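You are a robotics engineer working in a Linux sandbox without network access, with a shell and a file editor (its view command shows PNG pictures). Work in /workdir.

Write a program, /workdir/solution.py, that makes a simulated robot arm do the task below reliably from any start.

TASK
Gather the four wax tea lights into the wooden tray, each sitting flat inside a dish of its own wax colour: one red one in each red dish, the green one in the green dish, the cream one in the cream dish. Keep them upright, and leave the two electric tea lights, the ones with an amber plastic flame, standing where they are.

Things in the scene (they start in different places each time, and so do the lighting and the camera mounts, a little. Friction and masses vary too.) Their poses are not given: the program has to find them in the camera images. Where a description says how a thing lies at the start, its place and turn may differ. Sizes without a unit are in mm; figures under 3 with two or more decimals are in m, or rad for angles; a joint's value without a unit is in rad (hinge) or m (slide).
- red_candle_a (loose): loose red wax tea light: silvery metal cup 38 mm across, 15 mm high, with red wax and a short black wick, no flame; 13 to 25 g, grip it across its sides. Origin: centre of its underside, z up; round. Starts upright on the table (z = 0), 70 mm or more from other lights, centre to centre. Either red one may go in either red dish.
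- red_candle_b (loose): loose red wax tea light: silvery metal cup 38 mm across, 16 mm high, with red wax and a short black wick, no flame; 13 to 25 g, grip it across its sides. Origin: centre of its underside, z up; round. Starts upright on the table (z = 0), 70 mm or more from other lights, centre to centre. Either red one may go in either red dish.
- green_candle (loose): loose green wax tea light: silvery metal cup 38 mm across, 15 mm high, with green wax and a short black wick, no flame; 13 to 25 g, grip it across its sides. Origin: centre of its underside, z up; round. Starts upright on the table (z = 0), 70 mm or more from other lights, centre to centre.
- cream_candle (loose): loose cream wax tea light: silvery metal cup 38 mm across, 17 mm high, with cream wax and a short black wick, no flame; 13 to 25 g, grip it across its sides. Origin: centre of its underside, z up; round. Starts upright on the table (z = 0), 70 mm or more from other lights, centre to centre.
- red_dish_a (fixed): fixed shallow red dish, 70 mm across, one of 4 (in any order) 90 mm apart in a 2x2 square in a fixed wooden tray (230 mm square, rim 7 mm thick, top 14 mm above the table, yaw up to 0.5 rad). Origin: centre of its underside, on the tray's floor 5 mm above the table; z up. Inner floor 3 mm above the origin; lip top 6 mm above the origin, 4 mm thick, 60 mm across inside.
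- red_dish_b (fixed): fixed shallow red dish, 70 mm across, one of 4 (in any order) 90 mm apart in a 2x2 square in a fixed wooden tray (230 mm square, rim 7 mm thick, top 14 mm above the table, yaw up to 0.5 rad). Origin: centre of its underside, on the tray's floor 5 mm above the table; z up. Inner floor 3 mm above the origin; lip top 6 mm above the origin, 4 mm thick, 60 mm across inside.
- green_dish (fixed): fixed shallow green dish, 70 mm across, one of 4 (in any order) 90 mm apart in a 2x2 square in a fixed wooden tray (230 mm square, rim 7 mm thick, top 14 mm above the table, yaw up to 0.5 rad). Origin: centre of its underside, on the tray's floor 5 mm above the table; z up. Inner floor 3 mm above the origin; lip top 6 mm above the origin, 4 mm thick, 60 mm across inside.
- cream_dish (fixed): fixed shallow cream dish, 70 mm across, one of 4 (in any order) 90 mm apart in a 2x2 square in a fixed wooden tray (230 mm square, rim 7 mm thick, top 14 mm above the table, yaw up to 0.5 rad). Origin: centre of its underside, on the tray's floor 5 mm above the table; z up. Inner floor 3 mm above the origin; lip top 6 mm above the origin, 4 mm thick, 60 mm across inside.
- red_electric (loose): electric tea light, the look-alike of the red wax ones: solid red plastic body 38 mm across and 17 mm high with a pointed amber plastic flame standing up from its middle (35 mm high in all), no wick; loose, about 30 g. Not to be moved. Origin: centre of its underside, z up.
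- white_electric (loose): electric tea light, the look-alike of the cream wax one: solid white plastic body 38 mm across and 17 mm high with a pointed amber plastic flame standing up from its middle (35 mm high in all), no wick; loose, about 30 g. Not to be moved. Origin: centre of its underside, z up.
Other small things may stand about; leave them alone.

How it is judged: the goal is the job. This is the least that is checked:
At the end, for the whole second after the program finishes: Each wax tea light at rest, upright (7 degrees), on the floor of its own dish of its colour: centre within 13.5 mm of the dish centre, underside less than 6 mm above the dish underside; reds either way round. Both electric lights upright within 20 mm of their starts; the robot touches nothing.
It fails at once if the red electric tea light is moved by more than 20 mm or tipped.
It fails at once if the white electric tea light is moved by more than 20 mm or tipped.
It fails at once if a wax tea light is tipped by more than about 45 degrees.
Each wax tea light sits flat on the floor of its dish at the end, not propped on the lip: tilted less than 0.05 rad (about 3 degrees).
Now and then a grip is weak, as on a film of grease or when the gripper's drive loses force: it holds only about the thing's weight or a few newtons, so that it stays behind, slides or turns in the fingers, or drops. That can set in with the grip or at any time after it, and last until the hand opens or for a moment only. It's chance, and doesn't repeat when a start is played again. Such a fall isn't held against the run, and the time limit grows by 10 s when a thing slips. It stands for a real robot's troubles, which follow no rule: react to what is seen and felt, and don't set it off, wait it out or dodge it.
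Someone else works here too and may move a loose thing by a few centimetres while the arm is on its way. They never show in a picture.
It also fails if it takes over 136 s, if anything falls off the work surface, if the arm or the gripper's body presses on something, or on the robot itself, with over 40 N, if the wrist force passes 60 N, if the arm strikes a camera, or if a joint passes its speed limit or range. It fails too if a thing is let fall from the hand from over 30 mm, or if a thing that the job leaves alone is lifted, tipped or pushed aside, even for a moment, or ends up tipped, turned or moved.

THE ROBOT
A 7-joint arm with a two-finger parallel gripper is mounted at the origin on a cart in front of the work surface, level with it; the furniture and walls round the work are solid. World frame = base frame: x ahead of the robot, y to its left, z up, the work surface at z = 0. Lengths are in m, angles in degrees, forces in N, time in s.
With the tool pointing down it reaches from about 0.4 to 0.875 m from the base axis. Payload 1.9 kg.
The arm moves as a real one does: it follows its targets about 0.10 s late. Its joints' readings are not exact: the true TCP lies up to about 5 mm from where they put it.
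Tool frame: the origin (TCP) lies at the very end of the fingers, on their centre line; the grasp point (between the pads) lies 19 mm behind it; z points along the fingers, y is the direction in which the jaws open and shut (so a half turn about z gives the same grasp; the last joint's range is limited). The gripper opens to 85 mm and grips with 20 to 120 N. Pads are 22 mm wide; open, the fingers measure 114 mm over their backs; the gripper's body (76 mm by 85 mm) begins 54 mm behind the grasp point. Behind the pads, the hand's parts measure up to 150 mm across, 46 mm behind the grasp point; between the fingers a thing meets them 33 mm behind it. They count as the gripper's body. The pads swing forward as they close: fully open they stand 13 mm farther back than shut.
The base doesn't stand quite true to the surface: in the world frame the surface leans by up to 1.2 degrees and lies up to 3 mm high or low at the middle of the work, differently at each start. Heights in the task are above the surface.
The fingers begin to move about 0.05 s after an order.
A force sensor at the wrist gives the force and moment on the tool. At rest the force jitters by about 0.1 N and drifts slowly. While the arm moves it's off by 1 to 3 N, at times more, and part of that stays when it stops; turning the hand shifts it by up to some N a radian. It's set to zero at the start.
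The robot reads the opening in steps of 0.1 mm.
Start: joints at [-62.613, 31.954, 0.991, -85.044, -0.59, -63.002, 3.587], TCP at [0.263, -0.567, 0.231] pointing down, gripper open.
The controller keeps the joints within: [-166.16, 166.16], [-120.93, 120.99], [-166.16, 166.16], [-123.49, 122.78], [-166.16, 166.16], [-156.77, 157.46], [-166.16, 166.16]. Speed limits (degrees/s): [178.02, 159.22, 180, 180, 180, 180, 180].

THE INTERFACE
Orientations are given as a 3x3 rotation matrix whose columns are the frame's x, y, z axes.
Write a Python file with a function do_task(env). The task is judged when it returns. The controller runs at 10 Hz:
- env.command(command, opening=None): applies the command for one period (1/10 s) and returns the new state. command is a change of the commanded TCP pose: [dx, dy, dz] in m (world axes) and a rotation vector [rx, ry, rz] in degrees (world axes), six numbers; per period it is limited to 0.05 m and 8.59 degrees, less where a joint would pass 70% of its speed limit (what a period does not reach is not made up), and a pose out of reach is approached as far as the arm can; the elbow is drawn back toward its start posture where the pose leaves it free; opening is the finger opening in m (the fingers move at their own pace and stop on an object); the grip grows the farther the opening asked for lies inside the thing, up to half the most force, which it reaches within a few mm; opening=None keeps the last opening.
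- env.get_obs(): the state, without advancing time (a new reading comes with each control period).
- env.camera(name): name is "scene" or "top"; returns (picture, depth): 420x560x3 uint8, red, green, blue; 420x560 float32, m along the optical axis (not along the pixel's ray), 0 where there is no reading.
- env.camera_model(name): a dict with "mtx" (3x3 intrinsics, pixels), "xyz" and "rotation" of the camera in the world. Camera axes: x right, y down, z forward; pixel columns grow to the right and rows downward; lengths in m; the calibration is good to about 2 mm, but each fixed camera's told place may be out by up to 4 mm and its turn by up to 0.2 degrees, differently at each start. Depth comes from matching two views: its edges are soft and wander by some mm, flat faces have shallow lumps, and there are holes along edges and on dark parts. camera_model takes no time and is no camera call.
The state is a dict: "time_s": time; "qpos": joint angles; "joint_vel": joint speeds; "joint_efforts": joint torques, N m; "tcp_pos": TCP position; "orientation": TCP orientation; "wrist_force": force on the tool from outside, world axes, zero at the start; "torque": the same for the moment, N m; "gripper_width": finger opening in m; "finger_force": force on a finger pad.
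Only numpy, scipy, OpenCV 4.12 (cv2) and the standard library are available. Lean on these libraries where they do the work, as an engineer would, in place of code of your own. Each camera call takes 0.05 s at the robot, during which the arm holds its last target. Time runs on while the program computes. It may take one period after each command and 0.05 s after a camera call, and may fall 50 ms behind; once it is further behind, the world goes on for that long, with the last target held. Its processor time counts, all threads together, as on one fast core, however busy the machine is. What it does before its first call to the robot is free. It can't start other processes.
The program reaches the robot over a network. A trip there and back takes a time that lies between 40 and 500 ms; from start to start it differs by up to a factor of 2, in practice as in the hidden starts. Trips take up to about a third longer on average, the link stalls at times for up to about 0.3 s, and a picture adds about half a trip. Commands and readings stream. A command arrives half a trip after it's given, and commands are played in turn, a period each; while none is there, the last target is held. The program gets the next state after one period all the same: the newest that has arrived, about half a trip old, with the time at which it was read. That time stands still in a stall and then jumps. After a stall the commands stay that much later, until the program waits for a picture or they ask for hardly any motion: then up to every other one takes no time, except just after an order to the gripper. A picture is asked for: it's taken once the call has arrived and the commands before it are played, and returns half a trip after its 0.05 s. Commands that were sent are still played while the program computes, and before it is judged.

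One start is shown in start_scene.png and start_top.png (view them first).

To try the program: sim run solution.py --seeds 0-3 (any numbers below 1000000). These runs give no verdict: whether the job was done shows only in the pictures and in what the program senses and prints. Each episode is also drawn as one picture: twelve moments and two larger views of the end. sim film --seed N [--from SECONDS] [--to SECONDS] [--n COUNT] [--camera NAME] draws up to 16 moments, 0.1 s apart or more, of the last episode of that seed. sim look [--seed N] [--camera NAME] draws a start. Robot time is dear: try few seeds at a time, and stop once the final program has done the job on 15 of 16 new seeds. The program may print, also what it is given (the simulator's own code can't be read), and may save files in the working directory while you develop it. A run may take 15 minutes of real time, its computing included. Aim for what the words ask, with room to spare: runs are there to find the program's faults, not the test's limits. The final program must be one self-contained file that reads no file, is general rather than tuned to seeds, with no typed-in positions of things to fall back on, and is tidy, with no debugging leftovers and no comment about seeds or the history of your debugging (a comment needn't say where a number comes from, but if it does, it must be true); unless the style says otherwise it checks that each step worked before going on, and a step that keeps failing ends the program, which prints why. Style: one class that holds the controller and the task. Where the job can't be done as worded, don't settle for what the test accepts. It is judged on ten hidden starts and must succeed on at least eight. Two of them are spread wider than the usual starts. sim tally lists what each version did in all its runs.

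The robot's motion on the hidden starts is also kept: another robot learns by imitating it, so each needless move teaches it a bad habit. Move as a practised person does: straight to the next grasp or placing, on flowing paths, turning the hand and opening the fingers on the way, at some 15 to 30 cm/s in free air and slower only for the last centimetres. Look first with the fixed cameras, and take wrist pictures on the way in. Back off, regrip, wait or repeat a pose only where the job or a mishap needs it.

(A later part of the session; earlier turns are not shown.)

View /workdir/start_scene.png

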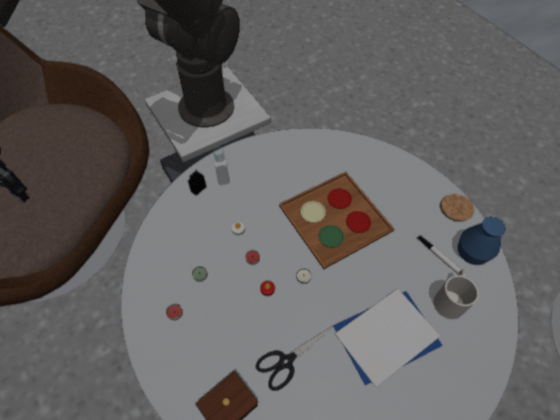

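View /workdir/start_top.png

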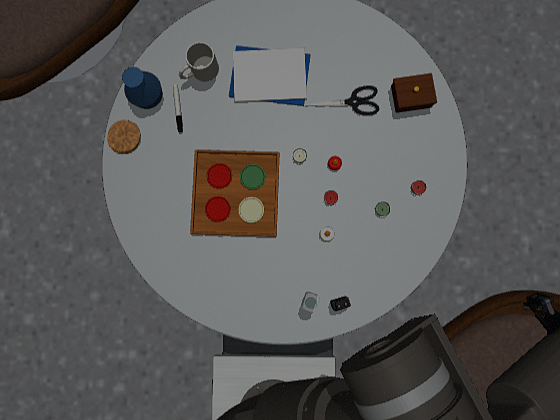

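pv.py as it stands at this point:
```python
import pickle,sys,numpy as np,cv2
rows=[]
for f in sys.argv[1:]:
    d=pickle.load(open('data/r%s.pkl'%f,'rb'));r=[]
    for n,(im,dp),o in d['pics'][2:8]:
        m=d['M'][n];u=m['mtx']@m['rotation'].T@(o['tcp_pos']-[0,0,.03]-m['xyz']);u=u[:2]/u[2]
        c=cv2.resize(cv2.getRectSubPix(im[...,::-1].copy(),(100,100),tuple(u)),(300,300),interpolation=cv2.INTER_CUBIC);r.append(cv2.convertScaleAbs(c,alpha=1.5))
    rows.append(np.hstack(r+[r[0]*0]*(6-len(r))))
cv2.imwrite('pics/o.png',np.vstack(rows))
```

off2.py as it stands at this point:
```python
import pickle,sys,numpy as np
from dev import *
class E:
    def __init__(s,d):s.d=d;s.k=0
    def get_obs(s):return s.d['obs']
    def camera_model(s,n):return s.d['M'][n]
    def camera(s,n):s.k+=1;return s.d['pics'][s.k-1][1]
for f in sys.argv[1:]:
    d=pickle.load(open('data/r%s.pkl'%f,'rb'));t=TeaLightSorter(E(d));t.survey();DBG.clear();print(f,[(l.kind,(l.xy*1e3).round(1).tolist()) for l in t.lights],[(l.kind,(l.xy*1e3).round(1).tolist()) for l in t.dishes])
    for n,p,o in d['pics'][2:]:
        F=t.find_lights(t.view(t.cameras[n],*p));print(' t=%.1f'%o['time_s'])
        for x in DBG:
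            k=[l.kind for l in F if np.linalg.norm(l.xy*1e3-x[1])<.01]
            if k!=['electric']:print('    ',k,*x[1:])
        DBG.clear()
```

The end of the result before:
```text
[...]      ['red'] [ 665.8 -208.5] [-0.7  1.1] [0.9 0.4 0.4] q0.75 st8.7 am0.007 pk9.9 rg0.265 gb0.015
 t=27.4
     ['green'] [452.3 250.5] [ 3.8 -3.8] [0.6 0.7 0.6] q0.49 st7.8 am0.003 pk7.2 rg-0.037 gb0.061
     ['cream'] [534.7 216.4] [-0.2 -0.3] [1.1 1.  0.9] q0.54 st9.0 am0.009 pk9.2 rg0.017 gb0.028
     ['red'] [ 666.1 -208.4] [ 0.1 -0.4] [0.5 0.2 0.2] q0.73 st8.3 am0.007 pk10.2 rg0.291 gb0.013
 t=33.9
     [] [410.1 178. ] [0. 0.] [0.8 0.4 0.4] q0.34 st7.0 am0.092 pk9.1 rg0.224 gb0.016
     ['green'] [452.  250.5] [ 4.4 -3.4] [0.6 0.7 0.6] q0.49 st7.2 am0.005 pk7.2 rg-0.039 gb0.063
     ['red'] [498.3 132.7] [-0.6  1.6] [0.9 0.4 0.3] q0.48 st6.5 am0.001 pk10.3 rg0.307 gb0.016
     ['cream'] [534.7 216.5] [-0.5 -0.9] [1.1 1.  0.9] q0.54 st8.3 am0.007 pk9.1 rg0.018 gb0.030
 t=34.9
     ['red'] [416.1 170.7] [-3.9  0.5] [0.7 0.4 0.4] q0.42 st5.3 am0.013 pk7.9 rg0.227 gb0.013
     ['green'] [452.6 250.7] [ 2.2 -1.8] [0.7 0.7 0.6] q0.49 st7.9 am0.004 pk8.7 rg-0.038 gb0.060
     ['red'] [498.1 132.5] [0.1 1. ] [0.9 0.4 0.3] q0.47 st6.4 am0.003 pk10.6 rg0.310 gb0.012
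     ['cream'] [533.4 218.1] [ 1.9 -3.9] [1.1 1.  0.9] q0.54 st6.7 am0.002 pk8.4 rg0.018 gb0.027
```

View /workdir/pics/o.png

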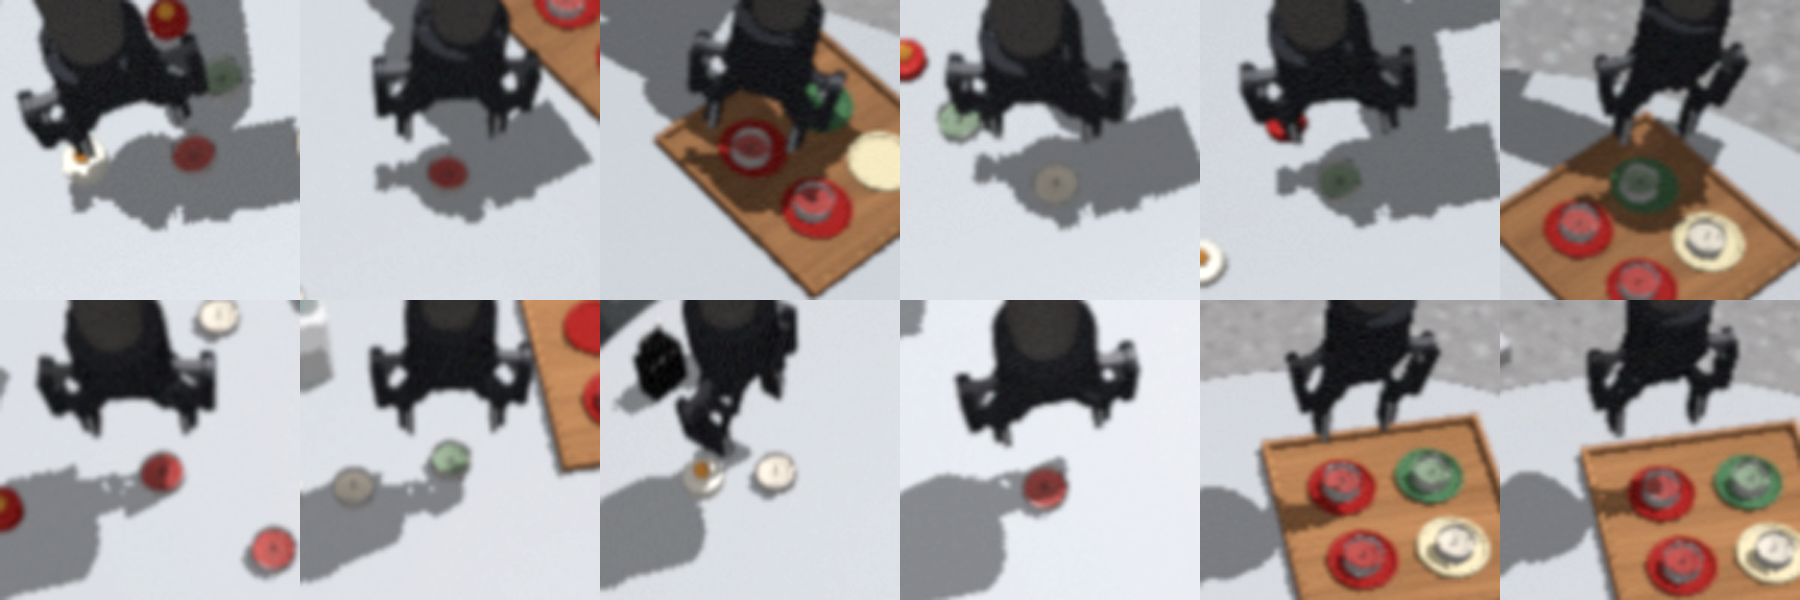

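```bash
cd /workdir; (cat solution.py; cat <<'E'

def do_task(env):
    t=TeaLightSorter(env);t.survey()
    for k,want in enumerate((27,13)):
        c=min([c for c in t.candles() if c.tries==0],key=lambda c:np.linalg.norm(c.xy-t.here[:2]));c.tries=1
        t.approach(c);t.pick(c);p=t.here
        t.follow([p,p+[0,0,.003]],t.yaw);t.wait(lambda:0,.5,None)
        f=t.obs['finger_force'];t.wait(lambda:0,.6,PINCH+(f-want)/20e3)
        print(c.kind,'lvl',t.table_level,'pinch force',f)
        t.follow([t.here,p+[0,0,.0005]],t.yaw)
        for i in range(17):
            t.step(t.here-[0,0,.00025]);o=t.obs
            if i%2==0:print('%.1f %.1f F%.1f w%.1f f%.1f'%(t.here[2]*1e3,t.sensed[2]*1e3,o['wrist_force'][2],o['gripper_width']*1e3,o['finger_force']),end=' | ')
            if o['wrist_force'][2]>35:break
        print();t.step(p);t.let_go()
E
) > ex.py; sim run ex.py --seeds 4-6
cat > pd.py <<'E'
import pickle,sys,glob,numpy as np
from dev import *
from off2 import E
rows=[]
for f in sorted(glob.glob('data/r*.pkl')):
    d=pickle.load(open(f,'rb'));t=TeaLightSorter(E(d));t.survey();r=[]
    for n,p,o in d['pics'][-2:]:
        v=t.view(t.cameras[n],*p)
        for q in t.dishes:r.append(cv2.resize(t.patch(v.camera,v.picture,q.xy,.02,.04)[...,::-1]*200,(220,220)))
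    rows.append(np.hstack(r))
cv2.imwrite('pics/o.png',np.clip(np.vstack(rows),0,255).astype('u1'))
E
sed -i 's/^for f in sys.argv\[1:\]:/for f in sys.argv[1:] if __name__=="__main__" else []:/' off2.py; python3 pd.py
```

View /workdir/pics/o.png

```text
seed 4: ran (19.32 s, 0.18 s of it while the program computed)
  peaks (forces smoothed over 0.04 s; joint_speed as a share of its limit): {'wrist_N': 49.47, 'joint_speed': 0.13}
  printed:
    red lvl 0.004267465848256883 pinch force 25.123408917716006
    3.6 7.7 F-0.1 w36.0 f26.7 | 3.1 7.8 F-0.1 w36.0 f26.7 | 2.6 6.5 F0.1 w36.0 f26.7 | 2.1 4.5 F-0.2 w36.0 f26.7 | 1.6 4.3 F10.7 w36.0 f27.7 | 1.1 4.2 F21.7 w36.0 f28.6 | 0.6 4.2 F28.7 w36.0 f29.3 | 0.1 4.1 F34.5 w36.0 f29.8 | 
    green lvl 0.004267465848256883 pinch force 25.855264698498104
    3.6 7.3 F0.1 w36.3 f20.8 | 3.1 7.5 F0.0 w36.3 f20.8 | 2.6 7.5 F-0.3 w36.3 f20.8 | 2.1 5.4 F-0.0 w36.3 f20.8 | 1.6 4.1 F7.6 w36.3 f21.4 | 1.1 4.1 F7.0 w36.3 f21.4 | 0.6 4.0 F17.5 w36.3 f22.1 | 0.1 3.9 F22.9 w36.3 f22.6 | -0.4 3.9 F29.0 w36.3 f23.0 | 
seed 5: ran (20.08 s, 0.17 s of it while the program computed)
  peaks (forces smoothed over 0.04 s; joint_speed as a share of its limit): {'wrist_N': 48.47, 'joint_speed': 0.15}
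  printed:
    green lvl 0.0026027893604362827 pinch force 24.023884186026407
    3.6 8.2 F-0.2 w35.9 f26.4 | 3.1 7.9 F-0.1 w35.9 f26.4 | 2.6 4.7 F0.0 w35.9 f26.4 | 2.1 4.3 F6.5 w35.9 f26.9 | 1.6 4.2 F15.3 w35.9 f27.6 | 1.1 4.1 F21.0 w35.9 f28.1 | 0.6 4.1 F29.2 w35.9 f28.7 | 0.1 4.0 F36.7 w35.9 f29.4 | 
    cream lvl 0.0026027893604362827 pinch force 28.295040365228488
    3.6 7.1 F-0.2 w36.3 f21.4 | 3.1 7.1 F-0.3 w36.3 f21.4 | 2.6 7.1 F0.3 w36.3 f21.4 | 2.1 5.1 F0.2 w36.3 f21.4 | 1.6 4.1 F11.8 w36.4 f22.2 | 1.1 4.1 F12.6 w36.4 f22.2 | 0.6 4.0 F25.4 w36.4 f23.1 | 0.1 3.9 F31.6 w36.4 f23.6 | 
seed 6: ran (18.9 s, 0.18 s of it while the program computed)
  peaks (forces smoothed over 0.04 s; joint_speed as a share of its limit): {'wrist_N': 45.41, 'joint_speed': 0.17}
  printed:
    cream lvl 0.004134050017558567 pinch force 32.96037788299145
    3.6 7.2 F-0.2 w36.1 f33.0 | 3.1 7.2 F-0.5 w36.1 f33.0 | 2.6 5.3 F-0.1 w36.1 f33.0 | 2.1 3.9 F0.0 w36.1 f33.0 | 1.6 3.8 F8.2 w36.1 f33.7 | 1.1 3.7 F15.6 w36.1 f34.3 | 0.6 3.7 F22.8 w36.1 f35.0 | 0.1 3.6 F26.6 w36.1 f35.3 | -0.4 3.5 F36.2 w36.1 f36.2 | 
    green lvl 0.004134050017558567 pinch force 32.90475078560121
    3.6 7.4 F0.2 w36.6 f22.2 | 3.1 7.5 F0.1 w36.6 f22.2 | 2.6 6.3 F0.2 w36.6 f22.2 | 2.1 4.3 F12.9 w36.6 f23.2 | 1.6 4.3 F13.1 w36.6 f23.2 | 1.1 4.3 F18.5 w36.6 f23.5 | 0.6 4.2 F24.1 w36.6 f23.9 | 0.1 4.1 F31.0 w36.6 f24.4 | 
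seed 4 drawn, picture: /workdir/pics/film_25_4.png
seed 5 drawn, picture: /workdir/pics/film_25_5.png
seed 6 drawn, picture: /workdir/pics/film_25_6.png
3 run
```

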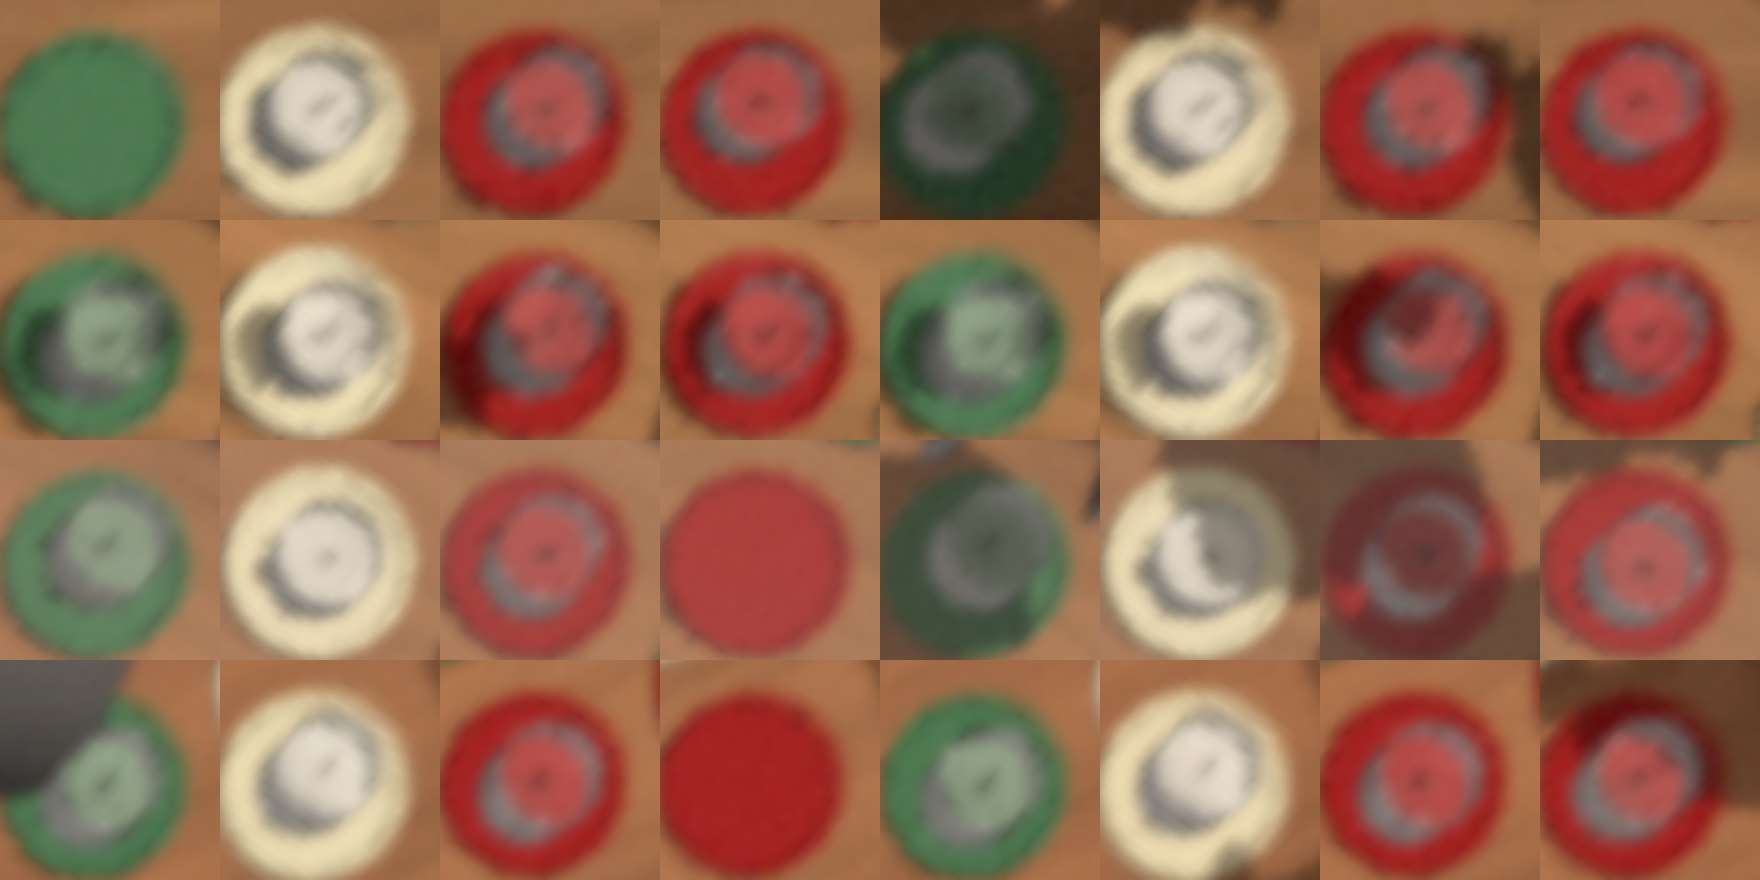

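```bash
cd /workdir; cat > pe.py <<'E'
import pickle,sys,glob,numpy as np
from dev import *
from off2 import E
rng=np.random.default_rng(0)
for f in sorted(glob.glob('data/r*.pkl')):
    d=pickle.load(open(f,'rb'));t=TeaLightSorter(E(d));t.survey()
    for n,p,o in d['pics'][-2:]:
        v=t.view(t.cameras[n],*p)
        for q in t.dishes:
            s=q.kind.ljust(6)
            for R in(.0185,.0165,.0155):
                out=[]
                for k in range(12):
                    xy=q.xy+t.circle(.012,12)[k]
                    for reach in(.013,.005):xy,c,sh=t.fit_disc(v,xy,.008+.011,R,reach,True)
                    out.append([*(xy-q.xy)*1e3,sh])
                out=np.array(out);m=np.median(out,0);s+=' | %5.1f %5.1f q%.2f bad%2d'%(*m,(np.linalg.norm(out[:,:2]-m[:2],axis=1)>2).sum())
            print(s)
E
python3 pe.py
```

```text
green  |   3.6  -1.0 q0.27 bad12 |   4.1  -1.3 q0.27 bad12 |  -2.9   1.1 q0.28 bad12
cream  |  -1.2  -3.7 q0.61 bad 1 |  -1.9  -4.3 q0.60 bad 1 |  -3.5  -4.9 q0.50 bad 5
red    |  -2.8  -0.3 q0.42 bad 3 |  -3.5  -0.4 q0.55 bad 4 |  -3.3  -0.1 q0.57 bad 4
red    |  -4.8  -3.3 q0.46 bad 1 |  -5.0  -2.7 q0.61 bad 1 |  -5.1  -2.6 q0.59 bad 2
green  |  -2.8   0.1 q0.35 bad 9 |  -1.5  -3.1 q0.35 bad12 |  -1.4  -3.2 q0.37 bad12
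cream  |  -1.2  -3.8 q0.60 bad 0 |  -1.9  -4.3 q0.59 bad 1 |  -3.7  -4.8 q0.50 bad 5
red    |  -2.7   0.3 q0.44 bad 3 |  -3.5  -0.4 q0.55 bad 3 |  -3.4  -0.2 q0.56 bad 4
red    |  -4.7  -3.3 q0.46 bad 1 |  -5.0  -2.7 q0.61 bad 1 |  -5.1  -2.6 q0.58 bad 2
green  |  -4.1   6.0 q0.41 bad 5 |  -1.0  -2.1 q0.46 bad 5 |  -1.1   3.3 q0.39 bad12
cream  |   1.3  -0.2 q0.54 bad 0 |   0.4  -1.3 q0.49 bad 6 |   6.0   2.9 q0.41 bad 8
red    |  -0.6   0.2 q0.45 bad 2 |  -0.3   1.3 q0.54 bad 2 |  -0.3   1.3 q0.52 bad 4
red    |   0.3  -0.7 q0.47 bad 1 |   0.6  -0.2 q0.58 bad 1 |   0.8  -0.1 q0.51 bad 2
green  |  -3.9   6.0 q0.42 bad 5 |  -0.8  -0.3 q0.46 bad12 |  -1.6   3.4 q0.39 bad12
cream  |   1.3  -0.2 q0.54 bad 0 |   0.5  -1.3 q0.50 bad 6 |   5.8   3.0 q0.41 bad 8
red    |   0.8   2.1 q0.41 bad 2 |   0.3   1.9 q0.53 bad 3 |  -0.0   1.7 q0.52 bad 4
red    |   0.3  -0.8 q0.47 bad 1 |   0.5  -0.2 q0.59 bad 1 |   0.8  -0.0 q0.52 bad 2
green  |  -2.3   1.8 q0.43 bad 3 |  -2.0   2.2 q0.52 bad 5 |  -0.8   1.2 q0.37 bad 9
cream  |   2.2  -0.6 q0.66 bad 0 |   2.0  -1.2 q0.56 bad 2 |   0.9  -2.4 q0.47 bad 7
red    |   0.0  -2.1 q0.44 bad 0 |  -0.1  -1.7 q0.61 bad 2 |  -0.1  -1.6 q0.59 bad 2
red    |  -3.3   2.1 q0.28 bad12 |  -3.6   0.9 q0.32 bad12 |  -3.8  -2.1 q0.31 bad12
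green  |  -6.4   5.9 q0.36 bad 9 |  -1.8   2.4 q0.42 bad 6 |  -2.2   2.1 q0.35 bad 7
cream  |  -2.1   3.4 q0.42 bad 6 |  -2.3   9.1 q0.48 bad 5 |  -1.6   8.9 q0.53 bad 5
red    |   1.2  -0.8 q0.39 bad 1 |   0.2  -1.6 q0.61 bad 2 |   0.0  -1.6 q0.63 bad 1
red    |   4.2  -2.1 q0.53 bad 0 |   4.6  -1.4 q0.61 bad 0 |   4.6  -1.4 q0.55 bad 0
green  |   2.9   2.2 q0.46 bad 1 |   4.7  -0.6 q0.50 bad 5 |   3.9   2.1 q0.38 bad12
cream  |  -1.1  -1.1 q0.57 bad 0 |  -1.8  -1.7 q0.44 bad 6 |  -3.3  -3.1 q0.43 bad 8
red    |  -0.8  -2.9 q0.37 bad 0 |   2.6  -1.2 q0.56 bad 0 |   2.6  -1.1 q0.60 bad 0
red    |  -3.3  -1.2 q0.26 bad12 |  -4.6   0.7 q0.27 bad12 |  -0.4   2.9 q0.26 bad12
green  |  -0.5   4.4 q0.42 bad 2 |   2.7  -1.3 q0.42 bad11 |   1.2  -2.0 q0.37 bad12
cream  |  -1.1  -1.1 q0.56 bad 0 |  -1.9  -1.8 q0.43 bad 6 |  -3.3  -3.1 q0.39 bad 8
red    |  -0.5  -2.8 q0.35 bad 0 |   2.6  -1.2 q0.55 bad 0 |   2.6  -1.0 q0.59 bad 0
red    |   4.4  -1.3 q0.43 bad 0 |   2.5  -2.4 q0.56 bad 0 |   2.2  -2.6 q0.59 bad 2
```

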